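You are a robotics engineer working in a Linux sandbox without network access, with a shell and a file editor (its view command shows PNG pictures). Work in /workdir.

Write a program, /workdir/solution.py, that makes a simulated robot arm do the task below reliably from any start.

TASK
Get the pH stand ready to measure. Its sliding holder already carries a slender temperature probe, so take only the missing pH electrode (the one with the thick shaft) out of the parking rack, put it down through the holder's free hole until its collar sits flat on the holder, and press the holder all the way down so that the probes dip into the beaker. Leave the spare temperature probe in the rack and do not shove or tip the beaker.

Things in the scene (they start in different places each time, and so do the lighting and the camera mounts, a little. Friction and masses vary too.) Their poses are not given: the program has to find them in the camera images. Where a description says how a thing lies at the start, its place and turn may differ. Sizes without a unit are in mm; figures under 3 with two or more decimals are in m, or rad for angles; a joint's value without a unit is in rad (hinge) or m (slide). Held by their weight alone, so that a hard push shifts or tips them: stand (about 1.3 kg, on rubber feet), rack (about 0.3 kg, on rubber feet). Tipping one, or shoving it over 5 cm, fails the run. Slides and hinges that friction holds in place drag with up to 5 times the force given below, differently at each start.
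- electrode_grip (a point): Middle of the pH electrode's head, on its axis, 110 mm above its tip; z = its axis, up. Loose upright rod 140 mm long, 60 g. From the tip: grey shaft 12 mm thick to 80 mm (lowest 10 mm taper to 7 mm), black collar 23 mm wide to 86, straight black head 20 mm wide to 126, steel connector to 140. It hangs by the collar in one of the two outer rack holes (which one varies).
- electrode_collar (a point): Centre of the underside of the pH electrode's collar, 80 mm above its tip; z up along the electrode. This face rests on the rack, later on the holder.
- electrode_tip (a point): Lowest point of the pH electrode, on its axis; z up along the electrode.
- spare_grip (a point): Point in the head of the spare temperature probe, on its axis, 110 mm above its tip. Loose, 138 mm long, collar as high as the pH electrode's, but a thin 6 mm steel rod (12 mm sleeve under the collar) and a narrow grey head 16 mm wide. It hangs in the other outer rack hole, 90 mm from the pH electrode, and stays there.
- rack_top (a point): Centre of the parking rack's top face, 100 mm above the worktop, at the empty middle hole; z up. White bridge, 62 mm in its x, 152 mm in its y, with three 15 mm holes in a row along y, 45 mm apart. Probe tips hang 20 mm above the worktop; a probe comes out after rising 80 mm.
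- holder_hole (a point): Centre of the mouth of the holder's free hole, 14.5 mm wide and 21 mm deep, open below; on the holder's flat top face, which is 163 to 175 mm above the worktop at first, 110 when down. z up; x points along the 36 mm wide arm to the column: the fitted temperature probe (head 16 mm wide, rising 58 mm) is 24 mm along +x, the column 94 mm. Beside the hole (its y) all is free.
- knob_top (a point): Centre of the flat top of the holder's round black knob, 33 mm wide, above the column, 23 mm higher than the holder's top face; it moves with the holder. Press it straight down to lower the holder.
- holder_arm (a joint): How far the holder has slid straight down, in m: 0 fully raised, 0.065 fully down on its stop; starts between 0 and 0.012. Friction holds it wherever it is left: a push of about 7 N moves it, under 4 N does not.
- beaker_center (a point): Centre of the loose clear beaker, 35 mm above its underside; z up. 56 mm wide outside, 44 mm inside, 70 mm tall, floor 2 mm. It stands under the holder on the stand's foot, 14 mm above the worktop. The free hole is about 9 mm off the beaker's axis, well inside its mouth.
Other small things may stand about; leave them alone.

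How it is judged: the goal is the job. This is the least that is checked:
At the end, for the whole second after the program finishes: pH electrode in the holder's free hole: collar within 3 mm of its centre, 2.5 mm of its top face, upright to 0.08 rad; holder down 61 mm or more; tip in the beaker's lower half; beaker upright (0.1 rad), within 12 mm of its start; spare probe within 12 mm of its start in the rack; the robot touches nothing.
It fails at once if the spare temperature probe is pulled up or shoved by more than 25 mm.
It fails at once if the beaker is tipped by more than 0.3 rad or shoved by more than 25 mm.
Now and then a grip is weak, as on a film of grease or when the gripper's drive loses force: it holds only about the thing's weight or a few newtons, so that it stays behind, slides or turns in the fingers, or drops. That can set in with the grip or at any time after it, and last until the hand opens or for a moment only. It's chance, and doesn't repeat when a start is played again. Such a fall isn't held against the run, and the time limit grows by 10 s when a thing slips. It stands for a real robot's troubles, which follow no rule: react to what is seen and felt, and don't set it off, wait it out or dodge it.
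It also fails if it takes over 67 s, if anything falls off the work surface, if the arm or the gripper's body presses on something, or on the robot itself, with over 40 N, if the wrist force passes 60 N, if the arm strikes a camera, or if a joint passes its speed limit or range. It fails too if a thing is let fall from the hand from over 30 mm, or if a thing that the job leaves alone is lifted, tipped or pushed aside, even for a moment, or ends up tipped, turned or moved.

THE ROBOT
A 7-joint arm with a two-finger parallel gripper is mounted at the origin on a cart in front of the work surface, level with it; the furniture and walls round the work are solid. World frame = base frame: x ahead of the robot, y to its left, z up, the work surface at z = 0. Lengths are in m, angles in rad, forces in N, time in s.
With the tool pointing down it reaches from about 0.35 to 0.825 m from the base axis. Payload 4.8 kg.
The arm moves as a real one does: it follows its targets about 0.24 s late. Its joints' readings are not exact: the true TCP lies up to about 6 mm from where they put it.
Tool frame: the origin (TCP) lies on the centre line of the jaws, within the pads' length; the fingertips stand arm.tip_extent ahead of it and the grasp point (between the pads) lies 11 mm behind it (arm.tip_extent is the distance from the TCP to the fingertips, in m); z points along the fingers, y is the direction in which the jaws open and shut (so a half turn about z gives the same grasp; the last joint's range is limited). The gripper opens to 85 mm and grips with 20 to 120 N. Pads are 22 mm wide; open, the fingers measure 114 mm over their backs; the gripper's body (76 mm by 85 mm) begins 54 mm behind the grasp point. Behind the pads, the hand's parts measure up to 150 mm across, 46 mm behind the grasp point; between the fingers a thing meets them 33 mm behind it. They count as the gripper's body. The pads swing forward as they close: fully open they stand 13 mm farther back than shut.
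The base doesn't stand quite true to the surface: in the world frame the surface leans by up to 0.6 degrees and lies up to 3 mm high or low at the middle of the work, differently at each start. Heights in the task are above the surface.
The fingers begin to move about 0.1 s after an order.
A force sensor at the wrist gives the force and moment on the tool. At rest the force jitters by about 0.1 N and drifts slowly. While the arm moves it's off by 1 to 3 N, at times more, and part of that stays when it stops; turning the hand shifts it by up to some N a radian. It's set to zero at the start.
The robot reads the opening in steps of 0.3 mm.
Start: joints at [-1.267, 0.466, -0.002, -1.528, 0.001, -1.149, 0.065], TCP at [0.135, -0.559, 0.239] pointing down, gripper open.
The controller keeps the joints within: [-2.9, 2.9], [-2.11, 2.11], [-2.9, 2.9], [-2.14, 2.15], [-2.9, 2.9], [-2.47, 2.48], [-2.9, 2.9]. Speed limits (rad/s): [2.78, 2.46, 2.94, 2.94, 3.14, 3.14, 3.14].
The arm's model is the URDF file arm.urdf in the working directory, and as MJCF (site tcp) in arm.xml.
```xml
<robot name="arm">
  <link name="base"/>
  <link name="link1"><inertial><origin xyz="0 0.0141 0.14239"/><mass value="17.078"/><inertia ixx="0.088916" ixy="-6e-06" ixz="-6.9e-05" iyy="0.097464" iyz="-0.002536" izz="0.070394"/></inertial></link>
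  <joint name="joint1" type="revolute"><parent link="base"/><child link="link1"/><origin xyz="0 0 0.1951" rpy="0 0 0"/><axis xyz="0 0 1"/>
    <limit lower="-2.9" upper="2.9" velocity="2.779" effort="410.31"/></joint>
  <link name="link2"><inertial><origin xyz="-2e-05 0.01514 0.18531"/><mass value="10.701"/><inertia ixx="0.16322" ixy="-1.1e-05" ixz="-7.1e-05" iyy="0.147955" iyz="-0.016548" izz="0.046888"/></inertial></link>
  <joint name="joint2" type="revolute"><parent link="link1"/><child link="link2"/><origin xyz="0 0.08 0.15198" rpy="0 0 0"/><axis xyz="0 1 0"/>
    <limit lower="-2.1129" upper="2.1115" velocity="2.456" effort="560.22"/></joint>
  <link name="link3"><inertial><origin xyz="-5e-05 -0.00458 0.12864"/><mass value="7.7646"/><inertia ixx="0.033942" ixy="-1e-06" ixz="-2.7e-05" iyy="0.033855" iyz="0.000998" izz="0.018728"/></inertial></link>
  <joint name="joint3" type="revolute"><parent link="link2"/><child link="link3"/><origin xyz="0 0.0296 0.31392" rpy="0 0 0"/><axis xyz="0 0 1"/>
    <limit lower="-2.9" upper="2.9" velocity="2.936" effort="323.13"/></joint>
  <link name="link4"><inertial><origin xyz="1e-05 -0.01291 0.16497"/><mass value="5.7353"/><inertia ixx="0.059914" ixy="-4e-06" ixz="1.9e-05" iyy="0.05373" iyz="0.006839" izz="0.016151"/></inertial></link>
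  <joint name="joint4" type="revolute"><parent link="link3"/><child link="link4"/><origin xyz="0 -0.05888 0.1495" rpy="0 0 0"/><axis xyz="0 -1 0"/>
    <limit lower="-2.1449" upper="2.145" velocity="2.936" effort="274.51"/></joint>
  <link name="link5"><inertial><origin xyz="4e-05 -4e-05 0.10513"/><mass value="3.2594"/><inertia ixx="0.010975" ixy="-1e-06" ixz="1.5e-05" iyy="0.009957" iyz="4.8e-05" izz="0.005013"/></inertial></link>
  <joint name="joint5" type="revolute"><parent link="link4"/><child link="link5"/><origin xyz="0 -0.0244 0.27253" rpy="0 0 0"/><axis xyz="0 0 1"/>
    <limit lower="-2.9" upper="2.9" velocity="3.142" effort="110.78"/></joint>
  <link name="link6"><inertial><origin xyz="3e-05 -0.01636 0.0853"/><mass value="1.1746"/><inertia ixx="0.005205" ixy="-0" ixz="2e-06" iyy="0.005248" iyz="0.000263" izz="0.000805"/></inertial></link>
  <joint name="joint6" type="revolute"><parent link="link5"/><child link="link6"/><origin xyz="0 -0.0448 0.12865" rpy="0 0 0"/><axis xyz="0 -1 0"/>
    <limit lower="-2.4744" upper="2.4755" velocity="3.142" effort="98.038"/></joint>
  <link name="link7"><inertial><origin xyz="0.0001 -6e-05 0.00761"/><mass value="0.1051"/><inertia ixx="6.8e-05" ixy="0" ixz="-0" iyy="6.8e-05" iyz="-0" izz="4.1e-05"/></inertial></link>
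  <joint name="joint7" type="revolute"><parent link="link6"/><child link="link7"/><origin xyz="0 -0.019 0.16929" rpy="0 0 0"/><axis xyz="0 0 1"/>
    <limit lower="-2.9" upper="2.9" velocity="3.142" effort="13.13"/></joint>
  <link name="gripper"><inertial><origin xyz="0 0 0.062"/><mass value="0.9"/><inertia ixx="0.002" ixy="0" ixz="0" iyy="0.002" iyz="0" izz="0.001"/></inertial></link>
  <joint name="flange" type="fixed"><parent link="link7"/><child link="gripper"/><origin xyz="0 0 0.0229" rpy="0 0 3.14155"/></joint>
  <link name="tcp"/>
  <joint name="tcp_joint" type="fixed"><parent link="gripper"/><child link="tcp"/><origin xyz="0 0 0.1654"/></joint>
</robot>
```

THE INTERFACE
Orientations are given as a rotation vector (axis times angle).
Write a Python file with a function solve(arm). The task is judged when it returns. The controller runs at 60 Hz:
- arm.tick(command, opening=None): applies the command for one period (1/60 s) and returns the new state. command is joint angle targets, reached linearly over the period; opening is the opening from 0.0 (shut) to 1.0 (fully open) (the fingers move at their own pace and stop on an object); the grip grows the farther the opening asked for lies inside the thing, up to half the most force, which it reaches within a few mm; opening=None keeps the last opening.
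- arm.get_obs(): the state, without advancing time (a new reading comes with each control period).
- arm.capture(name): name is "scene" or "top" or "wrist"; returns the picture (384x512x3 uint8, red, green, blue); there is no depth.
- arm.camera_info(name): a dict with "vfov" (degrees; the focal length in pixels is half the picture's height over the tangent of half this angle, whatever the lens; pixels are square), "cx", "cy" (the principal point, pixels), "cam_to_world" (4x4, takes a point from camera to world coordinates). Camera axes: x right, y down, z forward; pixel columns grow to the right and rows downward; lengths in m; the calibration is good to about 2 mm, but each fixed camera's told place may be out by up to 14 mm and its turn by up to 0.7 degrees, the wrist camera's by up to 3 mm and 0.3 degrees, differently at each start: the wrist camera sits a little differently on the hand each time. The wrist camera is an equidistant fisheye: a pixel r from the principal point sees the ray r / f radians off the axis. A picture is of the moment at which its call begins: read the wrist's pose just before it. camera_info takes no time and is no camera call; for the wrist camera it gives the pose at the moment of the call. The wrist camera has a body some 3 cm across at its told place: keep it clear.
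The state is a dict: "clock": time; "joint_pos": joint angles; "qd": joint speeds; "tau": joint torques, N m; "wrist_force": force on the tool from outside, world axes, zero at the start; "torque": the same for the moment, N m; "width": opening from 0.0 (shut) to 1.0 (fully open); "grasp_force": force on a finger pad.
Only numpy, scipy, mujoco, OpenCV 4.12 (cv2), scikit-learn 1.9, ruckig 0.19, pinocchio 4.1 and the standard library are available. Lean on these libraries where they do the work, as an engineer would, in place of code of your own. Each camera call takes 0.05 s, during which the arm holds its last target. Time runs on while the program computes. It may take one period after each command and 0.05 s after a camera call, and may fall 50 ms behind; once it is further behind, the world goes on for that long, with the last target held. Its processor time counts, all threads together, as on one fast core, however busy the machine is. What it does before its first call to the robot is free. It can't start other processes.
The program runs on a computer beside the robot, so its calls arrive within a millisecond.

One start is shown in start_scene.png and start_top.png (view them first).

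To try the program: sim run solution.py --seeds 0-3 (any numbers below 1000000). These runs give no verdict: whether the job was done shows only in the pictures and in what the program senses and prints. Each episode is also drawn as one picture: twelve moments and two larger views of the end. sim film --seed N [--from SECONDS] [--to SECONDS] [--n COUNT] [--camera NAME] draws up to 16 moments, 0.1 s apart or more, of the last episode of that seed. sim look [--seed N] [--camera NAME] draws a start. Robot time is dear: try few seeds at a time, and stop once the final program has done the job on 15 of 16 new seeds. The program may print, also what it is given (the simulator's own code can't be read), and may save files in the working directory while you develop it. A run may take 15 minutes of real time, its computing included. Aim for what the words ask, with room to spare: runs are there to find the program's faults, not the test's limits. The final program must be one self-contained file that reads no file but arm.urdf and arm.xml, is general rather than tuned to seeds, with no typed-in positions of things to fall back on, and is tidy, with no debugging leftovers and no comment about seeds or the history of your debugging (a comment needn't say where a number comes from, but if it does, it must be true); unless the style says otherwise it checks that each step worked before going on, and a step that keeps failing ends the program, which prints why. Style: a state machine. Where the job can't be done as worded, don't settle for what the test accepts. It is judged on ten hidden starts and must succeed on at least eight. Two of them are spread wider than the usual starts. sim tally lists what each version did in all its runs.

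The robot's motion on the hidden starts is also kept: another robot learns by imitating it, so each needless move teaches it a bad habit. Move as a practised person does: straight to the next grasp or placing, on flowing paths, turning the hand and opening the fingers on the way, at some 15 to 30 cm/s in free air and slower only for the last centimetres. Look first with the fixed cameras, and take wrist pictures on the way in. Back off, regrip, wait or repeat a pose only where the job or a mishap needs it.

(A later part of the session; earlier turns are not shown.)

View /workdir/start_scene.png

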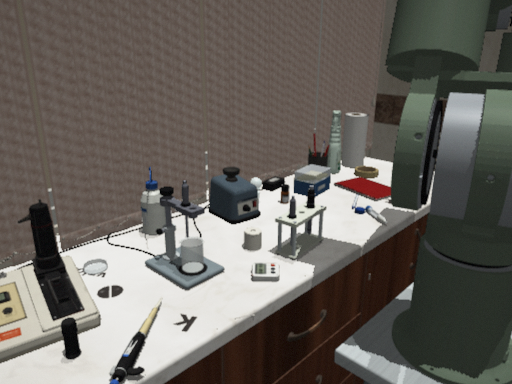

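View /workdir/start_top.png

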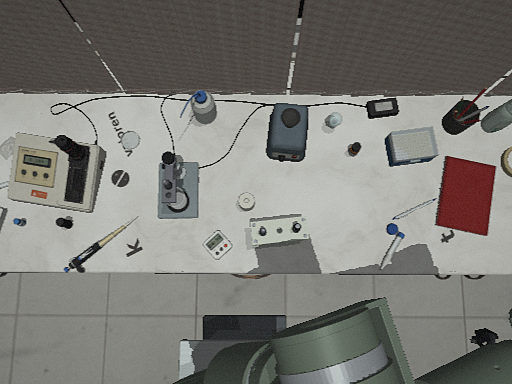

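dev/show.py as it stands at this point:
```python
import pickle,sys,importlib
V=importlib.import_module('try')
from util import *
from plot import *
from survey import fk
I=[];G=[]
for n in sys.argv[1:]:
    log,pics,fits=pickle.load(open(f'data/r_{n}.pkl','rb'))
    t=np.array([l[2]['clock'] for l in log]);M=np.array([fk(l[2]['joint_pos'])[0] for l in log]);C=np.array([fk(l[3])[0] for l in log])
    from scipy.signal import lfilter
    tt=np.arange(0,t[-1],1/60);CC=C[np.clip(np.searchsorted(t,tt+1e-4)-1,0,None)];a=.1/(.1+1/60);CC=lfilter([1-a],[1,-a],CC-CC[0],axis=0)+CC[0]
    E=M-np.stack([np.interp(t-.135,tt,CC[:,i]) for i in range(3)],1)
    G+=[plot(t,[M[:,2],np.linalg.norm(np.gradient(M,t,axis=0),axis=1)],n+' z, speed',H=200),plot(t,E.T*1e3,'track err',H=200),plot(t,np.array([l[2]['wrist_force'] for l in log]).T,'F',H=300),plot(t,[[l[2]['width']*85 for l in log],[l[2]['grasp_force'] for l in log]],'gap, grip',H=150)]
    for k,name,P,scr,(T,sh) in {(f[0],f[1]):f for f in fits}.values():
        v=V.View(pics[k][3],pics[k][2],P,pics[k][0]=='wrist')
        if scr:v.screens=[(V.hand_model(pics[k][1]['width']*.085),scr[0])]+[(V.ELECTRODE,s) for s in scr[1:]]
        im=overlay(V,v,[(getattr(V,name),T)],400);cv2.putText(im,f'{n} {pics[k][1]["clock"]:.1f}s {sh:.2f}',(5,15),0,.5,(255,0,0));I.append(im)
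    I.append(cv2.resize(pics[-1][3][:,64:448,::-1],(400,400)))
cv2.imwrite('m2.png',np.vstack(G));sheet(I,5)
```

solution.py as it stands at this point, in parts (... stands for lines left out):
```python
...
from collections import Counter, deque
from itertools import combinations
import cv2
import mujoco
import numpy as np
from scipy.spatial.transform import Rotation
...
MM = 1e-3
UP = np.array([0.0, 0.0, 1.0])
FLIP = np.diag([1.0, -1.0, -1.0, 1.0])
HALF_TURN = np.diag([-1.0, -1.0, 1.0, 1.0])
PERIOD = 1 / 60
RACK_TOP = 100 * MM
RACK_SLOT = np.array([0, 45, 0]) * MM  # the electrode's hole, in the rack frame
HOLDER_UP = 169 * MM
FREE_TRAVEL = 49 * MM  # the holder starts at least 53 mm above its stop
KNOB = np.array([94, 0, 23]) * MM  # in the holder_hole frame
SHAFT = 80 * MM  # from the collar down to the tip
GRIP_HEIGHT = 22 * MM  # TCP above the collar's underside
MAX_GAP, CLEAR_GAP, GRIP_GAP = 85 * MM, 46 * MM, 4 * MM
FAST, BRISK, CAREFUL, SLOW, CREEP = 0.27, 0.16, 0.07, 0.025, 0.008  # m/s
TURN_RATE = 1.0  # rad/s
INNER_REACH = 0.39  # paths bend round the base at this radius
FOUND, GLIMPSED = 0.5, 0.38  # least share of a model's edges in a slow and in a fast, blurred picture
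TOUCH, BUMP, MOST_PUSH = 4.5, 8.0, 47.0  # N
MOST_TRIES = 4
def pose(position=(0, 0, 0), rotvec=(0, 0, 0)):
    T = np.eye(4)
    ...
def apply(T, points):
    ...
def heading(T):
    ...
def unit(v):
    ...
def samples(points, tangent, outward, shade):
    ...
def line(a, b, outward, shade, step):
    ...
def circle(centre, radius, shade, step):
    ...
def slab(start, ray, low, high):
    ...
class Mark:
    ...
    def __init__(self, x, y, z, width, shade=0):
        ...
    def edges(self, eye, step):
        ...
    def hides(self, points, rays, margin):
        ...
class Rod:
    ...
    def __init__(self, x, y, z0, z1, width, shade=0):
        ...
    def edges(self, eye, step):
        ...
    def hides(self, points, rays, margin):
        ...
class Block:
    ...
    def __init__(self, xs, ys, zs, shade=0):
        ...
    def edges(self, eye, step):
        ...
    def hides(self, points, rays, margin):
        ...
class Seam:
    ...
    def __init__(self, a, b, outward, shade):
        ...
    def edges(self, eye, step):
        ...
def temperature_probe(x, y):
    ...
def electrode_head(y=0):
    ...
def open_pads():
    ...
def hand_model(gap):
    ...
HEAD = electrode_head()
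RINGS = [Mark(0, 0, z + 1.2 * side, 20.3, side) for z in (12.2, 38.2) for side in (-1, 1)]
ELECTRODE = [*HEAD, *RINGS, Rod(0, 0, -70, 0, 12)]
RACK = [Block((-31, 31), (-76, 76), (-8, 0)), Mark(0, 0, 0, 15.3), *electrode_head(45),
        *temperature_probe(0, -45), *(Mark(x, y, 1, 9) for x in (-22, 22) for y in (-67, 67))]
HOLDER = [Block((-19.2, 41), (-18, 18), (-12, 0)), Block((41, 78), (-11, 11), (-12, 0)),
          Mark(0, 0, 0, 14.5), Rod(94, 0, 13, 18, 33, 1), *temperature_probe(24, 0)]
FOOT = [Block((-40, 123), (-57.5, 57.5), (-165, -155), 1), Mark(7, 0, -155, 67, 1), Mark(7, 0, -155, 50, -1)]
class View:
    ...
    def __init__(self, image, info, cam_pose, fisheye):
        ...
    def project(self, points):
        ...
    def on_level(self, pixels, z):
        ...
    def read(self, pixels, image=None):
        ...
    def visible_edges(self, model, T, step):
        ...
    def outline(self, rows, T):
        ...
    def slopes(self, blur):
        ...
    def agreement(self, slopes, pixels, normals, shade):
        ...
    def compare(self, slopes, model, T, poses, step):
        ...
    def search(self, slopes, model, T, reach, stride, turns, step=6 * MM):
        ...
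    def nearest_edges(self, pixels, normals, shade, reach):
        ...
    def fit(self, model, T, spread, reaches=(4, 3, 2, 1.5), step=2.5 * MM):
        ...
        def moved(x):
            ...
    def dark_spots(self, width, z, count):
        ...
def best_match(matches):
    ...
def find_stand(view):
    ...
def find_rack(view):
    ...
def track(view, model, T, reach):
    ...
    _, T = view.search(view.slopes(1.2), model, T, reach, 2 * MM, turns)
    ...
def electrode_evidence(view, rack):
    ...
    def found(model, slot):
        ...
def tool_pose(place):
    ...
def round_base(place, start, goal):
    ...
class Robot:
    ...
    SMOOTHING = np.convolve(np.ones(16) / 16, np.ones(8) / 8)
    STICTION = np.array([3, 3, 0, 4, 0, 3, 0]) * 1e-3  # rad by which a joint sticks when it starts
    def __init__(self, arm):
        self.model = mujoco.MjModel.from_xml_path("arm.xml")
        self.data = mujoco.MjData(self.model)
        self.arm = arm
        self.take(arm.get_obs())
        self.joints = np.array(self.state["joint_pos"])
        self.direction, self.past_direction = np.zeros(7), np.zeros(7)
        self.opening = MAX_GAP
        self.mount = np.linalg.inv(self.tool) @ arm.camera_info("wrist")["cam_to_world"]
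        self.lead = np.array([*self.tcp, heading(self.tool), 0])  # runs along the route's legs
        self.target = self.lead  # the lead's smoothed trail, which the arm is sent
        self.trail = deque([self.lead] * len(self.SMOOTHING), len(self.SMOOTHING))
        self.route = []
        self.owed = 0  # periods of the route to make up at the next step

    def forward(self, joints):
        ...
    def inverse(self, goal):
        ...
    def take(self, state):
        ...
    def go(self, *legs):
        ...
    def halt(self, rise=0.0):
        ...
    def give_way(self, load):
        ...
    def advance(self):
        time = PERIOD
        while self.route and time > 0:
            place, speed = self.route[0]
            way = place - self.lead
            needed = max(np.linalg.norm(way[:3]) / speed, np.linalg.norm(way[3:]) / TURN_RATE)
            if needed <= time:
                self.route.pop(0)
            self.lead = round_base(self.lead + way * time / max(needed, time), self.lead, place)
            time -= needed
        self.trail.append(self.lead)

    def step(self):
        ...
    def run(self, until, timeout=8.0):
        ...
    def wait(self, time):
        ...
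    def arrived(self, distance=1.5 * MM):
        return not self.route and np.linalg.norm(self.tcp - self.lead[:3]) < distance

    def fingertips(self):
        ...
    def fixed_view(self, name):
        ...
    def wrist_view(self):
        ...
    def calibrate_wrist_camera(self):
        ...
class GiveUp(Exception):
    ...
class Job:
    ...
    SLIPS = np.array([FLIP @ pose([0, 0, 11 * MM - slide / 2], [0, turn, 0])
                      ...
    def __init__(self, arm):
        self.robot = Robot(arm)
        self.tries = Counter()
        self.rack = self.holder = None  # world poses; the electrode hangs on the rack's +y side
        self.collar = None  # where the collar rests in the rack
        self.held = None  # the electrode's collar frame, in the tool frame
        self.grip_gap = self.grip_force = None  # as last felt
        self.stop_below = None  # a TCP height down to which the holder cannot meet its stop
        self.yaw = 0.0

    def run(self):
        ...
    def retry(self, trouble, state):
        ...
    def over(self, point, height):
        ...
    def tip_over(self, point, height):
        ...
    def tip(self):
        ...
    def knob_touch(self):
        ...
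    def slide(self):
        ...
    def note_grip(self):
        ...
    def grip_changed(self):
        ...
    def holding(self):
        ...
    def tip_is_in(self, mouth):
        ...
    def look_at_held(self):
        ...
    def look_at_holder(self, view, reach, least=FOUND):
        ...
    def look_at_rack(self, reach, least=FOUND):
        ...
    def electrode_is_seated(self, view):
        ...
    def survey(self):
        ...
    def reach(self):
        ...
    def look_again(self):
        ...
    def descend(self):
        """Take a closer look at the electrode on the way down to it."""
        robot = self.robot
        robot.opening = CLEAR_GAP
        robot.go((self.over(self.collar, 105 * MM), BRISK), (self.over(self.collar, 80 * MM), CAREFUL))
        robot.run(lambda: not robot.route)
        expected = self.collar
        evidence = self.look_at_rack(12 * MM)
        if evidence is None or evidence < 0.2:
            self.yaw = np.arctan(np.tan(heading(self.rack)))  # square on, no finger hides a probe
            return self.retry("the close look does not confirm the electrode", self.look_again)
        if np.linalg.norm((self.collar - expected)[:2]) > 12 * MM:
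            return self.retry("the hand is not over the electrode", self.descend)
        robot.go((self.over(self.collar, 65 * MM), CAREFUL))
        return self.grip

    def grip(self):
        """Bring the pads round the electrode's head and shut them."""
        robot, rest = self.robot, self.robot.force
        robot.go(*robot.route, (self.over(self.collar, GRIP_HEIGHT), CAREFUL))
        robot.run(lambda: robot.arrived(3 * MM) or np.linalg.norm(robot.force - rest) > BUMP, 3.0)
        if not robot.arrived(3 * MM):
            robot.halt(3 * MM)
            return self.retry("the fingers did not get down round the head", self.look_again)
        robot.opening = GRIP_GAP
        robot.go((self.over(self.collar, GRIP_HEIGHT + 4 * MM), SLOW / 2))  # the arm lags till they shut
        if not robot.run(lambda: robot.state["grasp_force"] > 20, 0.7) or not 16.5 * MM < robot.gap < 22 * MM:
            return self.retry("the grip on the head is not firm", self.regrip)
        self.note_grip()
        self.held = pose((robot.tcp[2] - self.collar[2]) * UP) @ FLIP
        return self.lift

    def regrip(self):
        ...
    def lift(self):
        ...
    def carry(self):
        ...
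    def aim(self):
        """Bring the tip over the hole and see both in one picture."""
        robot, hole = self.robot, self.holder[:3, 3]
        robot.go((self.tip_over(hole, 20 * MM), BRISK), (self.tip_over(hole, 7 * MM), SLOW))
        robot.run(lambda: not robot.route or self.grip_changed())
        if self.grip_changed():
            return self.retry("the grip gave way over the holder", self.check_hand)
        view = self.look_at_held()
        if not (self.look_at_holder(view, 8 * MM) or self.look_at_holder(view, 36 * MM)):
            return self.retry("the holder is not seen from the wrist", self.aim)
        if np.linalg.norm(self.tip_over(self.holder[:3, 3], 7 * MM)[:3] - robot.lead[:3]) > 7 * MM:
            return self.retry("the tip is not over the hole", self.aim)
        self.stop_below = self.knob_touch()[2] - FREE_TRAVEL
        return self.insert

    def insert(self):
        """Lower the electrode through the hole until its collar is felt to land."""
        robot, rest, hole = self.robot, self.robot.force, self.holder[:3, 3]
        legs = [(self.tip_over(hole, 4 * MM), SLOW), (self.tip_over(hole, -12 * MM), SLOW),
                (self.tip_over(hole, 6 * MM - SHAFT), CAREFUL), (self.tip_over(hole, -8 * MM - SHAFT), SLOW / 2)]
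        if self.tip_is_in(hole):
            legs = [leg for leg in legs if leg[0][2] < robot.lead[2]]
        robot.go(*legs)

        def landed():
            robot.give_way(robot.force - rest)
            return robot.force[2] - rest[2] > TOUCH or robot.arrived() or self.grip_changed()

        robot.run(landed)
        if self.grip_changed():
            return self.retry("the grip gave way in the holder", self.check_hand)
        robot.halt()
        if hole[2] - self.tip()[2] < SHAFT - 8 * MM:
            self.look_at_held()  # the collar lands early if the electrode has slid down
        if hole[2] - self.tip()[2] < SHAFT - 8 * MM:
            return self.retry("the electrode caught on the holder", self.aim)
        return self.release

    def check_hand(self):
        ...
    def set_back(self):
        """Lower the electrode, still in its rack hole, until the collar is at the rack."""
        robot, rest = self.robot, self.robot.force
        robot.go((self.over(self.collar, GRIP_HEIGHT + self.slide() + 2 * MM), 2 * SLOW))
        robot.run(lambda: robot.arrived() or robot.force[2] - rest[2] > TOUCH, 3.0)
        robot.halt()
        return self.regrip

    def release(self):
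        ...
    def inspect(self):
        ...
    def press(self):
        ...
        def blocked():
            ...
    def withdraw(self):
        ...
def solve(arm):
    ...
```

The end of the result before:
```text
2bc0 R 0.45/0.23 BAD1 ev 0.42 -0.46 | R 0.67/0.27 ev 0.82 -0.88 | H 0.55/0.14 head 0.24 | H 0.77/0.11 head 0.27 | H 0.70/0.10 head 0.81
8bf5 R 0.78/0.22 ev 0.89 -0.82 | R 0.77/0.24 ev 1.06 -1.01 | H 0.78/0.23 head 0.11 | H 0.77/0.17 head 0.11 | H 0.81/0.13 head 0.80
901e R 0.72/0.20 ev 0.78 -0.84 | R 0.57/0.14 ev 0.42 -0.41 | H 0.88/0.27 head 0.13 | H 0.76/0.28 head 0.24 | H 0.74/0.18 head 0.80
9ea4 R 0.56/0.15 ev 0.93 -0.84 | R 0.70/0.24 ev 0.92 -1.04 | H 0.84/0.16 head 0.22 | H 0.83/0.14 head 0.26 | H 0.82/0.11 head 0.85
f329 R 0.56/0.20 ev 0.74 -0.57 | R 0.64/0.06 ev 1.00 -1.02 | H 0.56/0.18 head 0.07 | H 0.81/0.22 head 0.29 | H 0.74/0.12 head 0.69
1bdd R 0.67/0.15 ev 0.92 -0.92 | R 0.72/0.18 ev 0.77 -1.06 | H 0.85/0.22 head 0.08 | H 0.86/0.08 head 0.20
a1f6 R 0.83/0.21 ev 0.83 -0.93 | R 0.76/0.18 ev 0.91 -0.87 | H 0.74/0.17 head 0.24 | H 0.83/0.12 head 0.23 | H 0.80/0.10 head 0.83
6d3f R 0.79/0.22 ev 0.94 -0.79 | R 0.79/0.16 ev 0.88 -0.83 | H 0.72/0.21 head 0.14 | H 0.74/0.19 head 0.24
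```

```bash
cd /workdir; cat > dev/inject.py <<'E'

_tick=_P.tick;_S={'t0':None,'n':0}
def _t(s,q,o=None):
    if _S['t0'] is None and s.o['grasp_force']>20:_S['t0']=s.o['clock']
    if _S['t0'] and s.o['clock']>_S['t0']+_AT and _S['n']<_N:
        o=21.5/85;_S['n']+=1
    return _tick(s,q,o)
_P.tick=_t
if _OFF:
    _ins=Job.insert
    def insert(j):
        if not j.tries:j.holder[1,3]+=_OFF
        return _ins(j)
    Job.insert=insert
E
i=0; for cfg in "0.95,16,0 16" "2.0,5,0 17" "5.0,16,0 18" "99,0,0.007 19"; do set -- $cfg; (cat solution.py dev/wrap.py; echo "_AT,_N,_OFF=$1"; cat dev/inject.py) > dev/inj$i.py; sim run dev/inj$i.py --seeds $2 | grep -v RACK; i=$((i+1)); done
```

```text
seed 16: ran (22.4 s, 0.3 s of it while the program computed)
  peaks (forces smoothed over 0.04 s; joint_speed as a share of its limit): {'wrist_N': 29.18, 'joint_speed': 0.24}
  printed:
    6.6 s: the grip gave way while carrying; next: check_hand
    7.1 s: the grip gave way while carrying; next: check_hand
    Done: the electrode is seated and the holder is down on its stop.
    6.2 ELEC 0.66 [ -0.5  -0.3 102. ] | ELEC 0.65 [ -0.5  -0.3 102. ]
    7.0 ELEC 0.17 [  1.2   0.2 102.2] | ELEC 0.20 [ 21.6   0.2 136.7]
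    10.3 ELEC 0.63 [ -0.2  -0.2 102.1] | ELEC 0.64 [ -0.2  -0.1 102. ]
    12.5 ELEC 0.86 [ -0.4   0.3 101.8] | ELEC 0.86 [ -0.4   0.2 101.8] | HOLD 0.83 [ 423.5 -285.1  165.2]
    13.1 ELEC 0.81 [ -0.2   0.3 102.1] | ELEC 0.87 [ -0.1   0.2 102. ] | HOLD 0.80 [ 423.4 -284.5  165.6]
    16.5 HOLD 0.78 [ 423.7 -284.3  164.6] | HEAD 0.77 [ 423.8 -283.8  163.6]
    data/r_e227.pkl
seed 16 drawn, picture: /workdir/pics/film_15_16.png
1 run
seed 17: ran (8.64 s, 0.31 s of it while the program computed)
  peaks (forces smoothed over 0.04 s; joint_speed as a share of its limit): {'wrist_N': 11.13, 'joint_speed': 0.19}
  printed:
    6.6 s: the grip gave way while carrying; next: check_hand
    Stopped: the electrode fell from the hand between the rack and the holder.
    5.2 ELEC 0.70 [ -0.2  -0.4 101.9] | ELEC 0.70 [ -0.2  -0.4 101.9]
    data/r_cd6b.pkl
seed 17 drawn, picture: /workdir/pics/film_16_17.png
1 run
seed 18: ran (26.5 s, 0.28 s of it while the program computed)
  peaks (forces smoothed over 0.04 s; joint_speed as a share of its limit): {'wrist_N': 28.71, 'joint_speed': 0.24}
  printed:
    10.4 s: the grip gave way in the holder; next: check_hand
    Done: the electrode is seated and the holder is down on its stop.
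    6.0 ELEC 0.70 [  0.9  -0.3 102.1] | ELEC 0.71 [  0.9  -0.2 102.1]
    7.5 ELEC 0.90 [  0.7  -0.2 101.9] | ELEC 0.87 [  0.7  -0.3 102. ] | HOLD 0.76 [ 501.6 -175.7  170.9]
    8.1 ELEC 0.90 [  0.9  -0.2 101.8] | ELEC 0.91 [  0.8  -0.2 102. ] | HOLD 0.81 [ 501.2 -173.7  171.4]
    10.8 ELEC 0.42 [  0.2  -0.2 103.7] | ELEC 0.41 [ -0.1  -0.1 104.8]
    19.8 HOLD 0.81 [ 501.3 -173.5  165.4] | HEAD 0.73 [ 501.7 -173.4  164.1]
    data/r_4362.pkl
seed 18 drawn, picture: /workdir/pics/film_17_18.png
1 run
seed 19: ran (20.41 s, 0.29 s of it while the program computed)
  peaks (forces smoothed over 0.04 s; joint_speed as a share of its limit): {'wrist_N': 30.4, 'joint_speed': 0.24}
  printed:
    10.2 s: the electrode caught on the holder; next: aim
    Done: the electrode is seated and the holder is down on its stop.
    6.3 ELEC 0.66 [  0.7  -0.2 101.8] | ELEC 0.66 [  0.6  -0.2 101.7]
    8.6 ELEC 0.87 [  0.6  -0.5 101.8] | ELEC 0.86 [  0.6  -0.5 101.7] | HOLD 0.56 [ 443.5 -329.7  161.5]
    9.3 ELEC 0.93 [  0.6  -0.6 101.9] | ELEC 0.84 [  0.6  -0.5 101.8] | HOLD 0.81 [ 443.2 -328.5  161.2]
    10.2 ELEC 0.93 [  0.4  -0.7 101.6] | ELEC 0.85 [  0.4  -0.6 101.5]
    10.9 ELEC 0.92 [  0.7  -0.6 101.8] | ELEC 0.84 [  0.8  -0.4 101.9] | HOLD 0.79 [ 443.  -328.2  160.5]
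    14.5 HOLD 0.78 [ 443.3 -328.4  161.7] | HEAD 0.76 [ 442.6 -329.2  160.2]
    data/r_49a7.pkl
seed 19 drawn, picture: /workdir/pics/film_18_19.png
1 run
```

```bash
cd /workdir; python dev/show.py 4362 cd6b; sim film --seed 17 --from 6.3 --to 7.8 --n 12 --camera wrist
```

View /workdir/m2.png

View /workdir/pics/film_16_17.png

```text
picture: /workdir/pics/part_0_17.png
```

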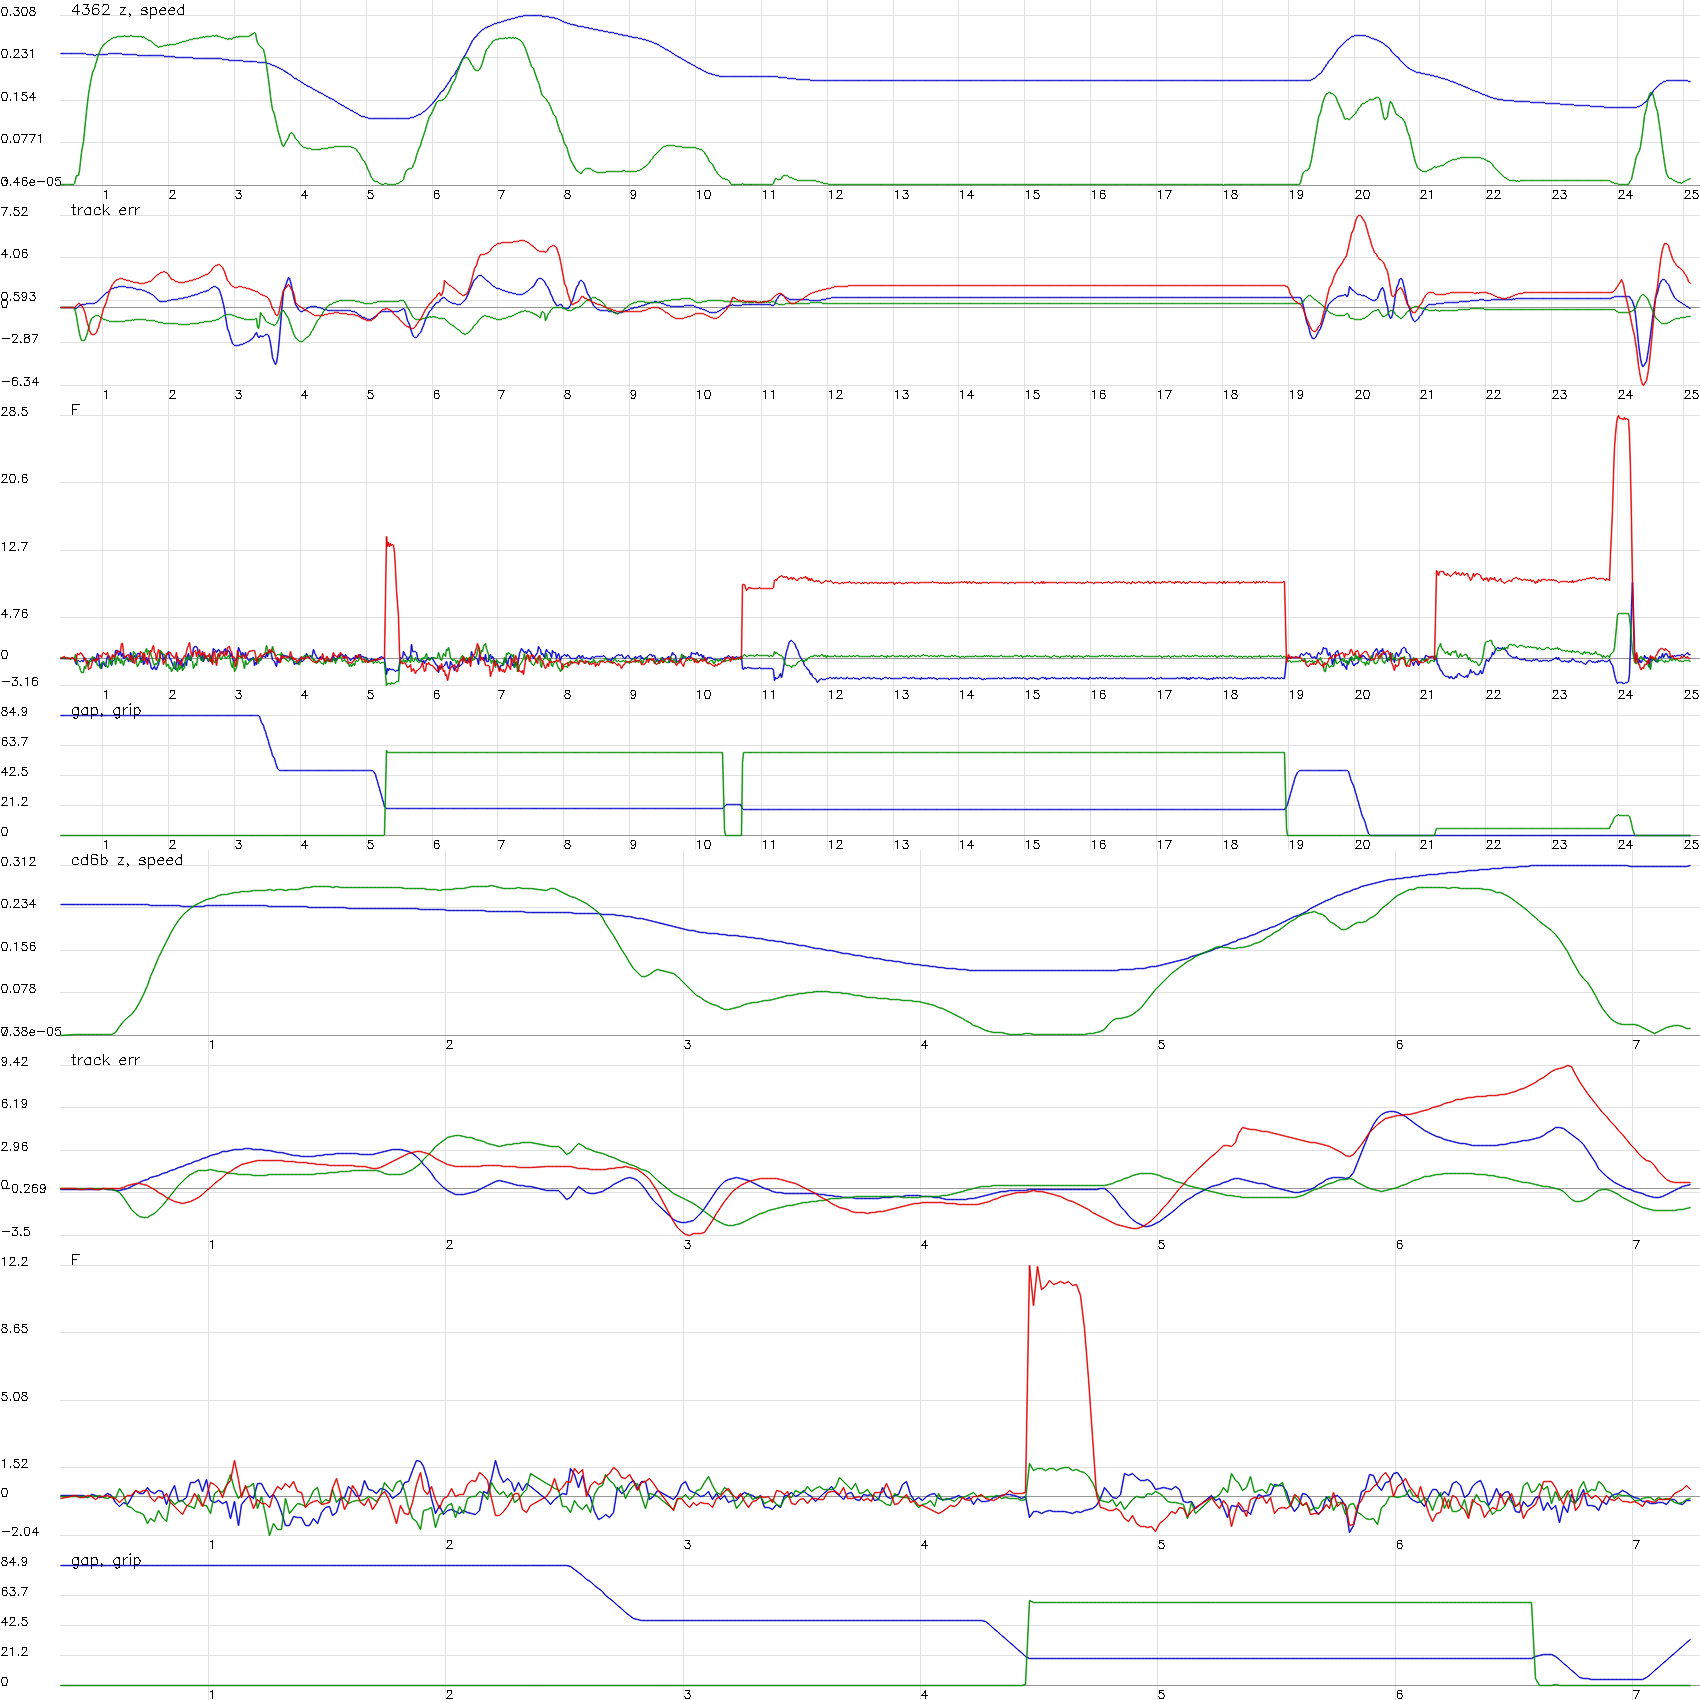

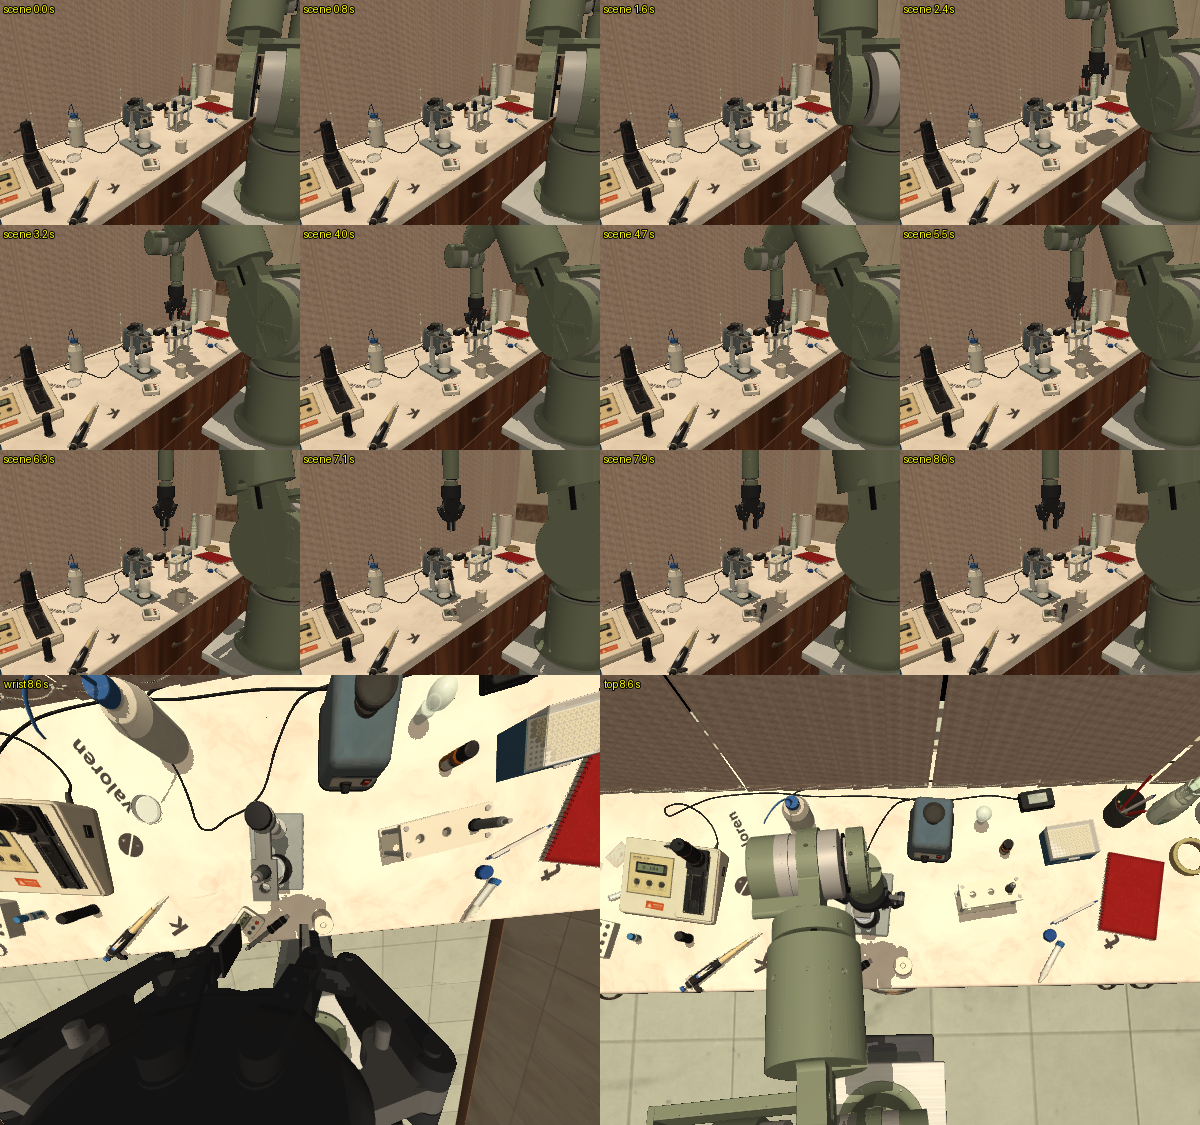

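```bash
cd /workdir; cat > dev/ed.py <<'E'
s=open('solution.py').read()
def rep(a,b):
    global s
    assert s.count(a)==1,(s.count(a),a);s=s.replace(a,b)
def block(a,b,new):
    global s
    i=s.index(a);j=s.index(b,i);s=s[:i]+new+s[j:]
def save():
    open('solution.py','w').write(s);open('dev/try.py','w').write(s+open('dev/wrap.py').read())
E
PYTHONPATH=dev python - <<'E'
from ed import *
rep("""        return not self.route and np.linalg.norm(self.tcp - self.lead[:3]) < distance
""",'''        """Whether the hand is this near the route's end, or has got as near as it will."""
        near = np.linalg.norm(self.tcp - self.lead[:3]) < distance
        return not self.route and (near or self.idle > 1.1)
''')
rep("        self.owed = 0  # periods","        self.idle = 0.0  # time since the route ran out\n        self.owed = 0  # periods")
rep("        time = PERIOD\n","        time = PERIOD\n        self.idle = 0.0 if self.route else self.idle + time\n")
rep("""        if not robot.arrived(3 * MM):
""","""        if abs(robot.tcp[2] - self.collar[2] - GRIP_HEIGHT) > 5 * MM:
""")
rep("robot, rest, hole = self.robot, self.robot.force, self.holder[:3, 3]","robot, rest, hole = self.robot, self.free_force, self.holder[:3, 3]")
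rep("        self.stop_below = self.knob_touch()[2] - FREE_TRAVEL\n","        self.stop_below = self.stop_below or self.knob_touch()[2] - FREE_TRAVEL\n        self.free_force = robot.force\n")
rep("        robot.go((self.over(self.collar, 65 * MM), CAREFUL))\n","        robot.go((self.over(self.collar, 65 * MM), CAREFUL))\n        self.free_force = robot.force\n")
rep('''shut them."""
        robot, rest = self.robot, self.robot.force''','''shut them."""
        robot, rest = self.robot, self.free_force''')
rep("robot, rest = self.robot, self.robot.force","robot, rest = self.robot, self.free_force")
rep("        self.yaw = 0.0\n","        self.free_force = None  # the wrist's reading in free air, shortly before a contact\n        self.yaw = 0.0\n")
save()
E
sim run dev/try.py --seeds 20-27 | grep -v -E "RACK|ELEC|HOLD|drawn"
```

```text
seed 20: ran (18.17 s, 0.33 s of it while the program computed)
  peaks (forces smoothed over 0.04 s; joint_speed as a share of its limit): {'wrist_N': 32.73, 'joint_speed': 0.24}
  printed:
    Done: the electrode is seated and the holder is down on its stop.
    data/r_6402.pkl
seed 21: ran (16.99 s, 0.29 s of it while the program computed)
  peaks (forces smoothed over 0.04 s; joint_speed as a share of its limit): {'wrist_N': 28.18, 'joint_speed': 0.19}
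  printed:
    Done: the electrode is seated and the holder is down on its stop.
    data/r_6053.pkl
seed 22: ran (18.66 s, 0.33 s of it while the program computed)
  peaks (forces smoothed over 0.04 s; joint_speed as a share of its limit): {'wrist_N': 31.88, 'joint_speed': 0.22}
  printed:
    Done: the electrode is seated and the holder is down on its stop.
    data/r_9af1.pkl
seed 23: ran (17.21 s, 0.31 s of it while the program computed)
  peaks (forces smoothed over 0.04 s; joint_speed as a share of its limit): {'wrist_N': 26.47, 'joint_speed': 0.21}
  printed:
    Done: the electrode is seated and the holder is down on its stop.
    data/r_d7d6.pkl
seed 24: ran (20.24 s, 0.29 s of it while the program computed)
  peaks (forces smoothed over 0.04 s; joint_speed as a share of its limit): {'wrist_N': 31.36, 'joint_speed': 0.24}
  printed:
    5.9 s: the electrode slips as it is lifted; next: check_hand
    Done: the electrode is seated and the holder is down on its stop.
    data/r_a30e.pkl
seed 25: ran (18.1 s, 0.3 s of it while the program computed)
  peaks (forces smoothed over 0.04 s; joint_speed as a share of its limit): {'wrist_N': 28.09, 'joint_speed': 0.19}
  printed:
    Done: the electrode is seated and the holder is down on its stop.
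    data/r_6ec3.pkl
seed 26: ran (18.07 s, 0.33 s of it while the program computed)
  peaks (forces smoothed over 0.04 s; joint_speed as a share of its limit): {'wrist_N': 25.32, 'joint_speed': 0.2}
  printed:
    Done: the electrode is seated and the holder is down on its stop.
    data/r_6730.pkl
seed 27: ran (18.72 s, 0.3 s of it while the program computed)
  peaks (forces smoothed over 0.04 s; joint_speed as a share of its limit): {'wrist_N': 29.38, 'joint_speed': 0.24}
  printed:
    Done: the electrode is seated and the holder is down on its stop.
    data/r_a9f9.pkl
8 run
```

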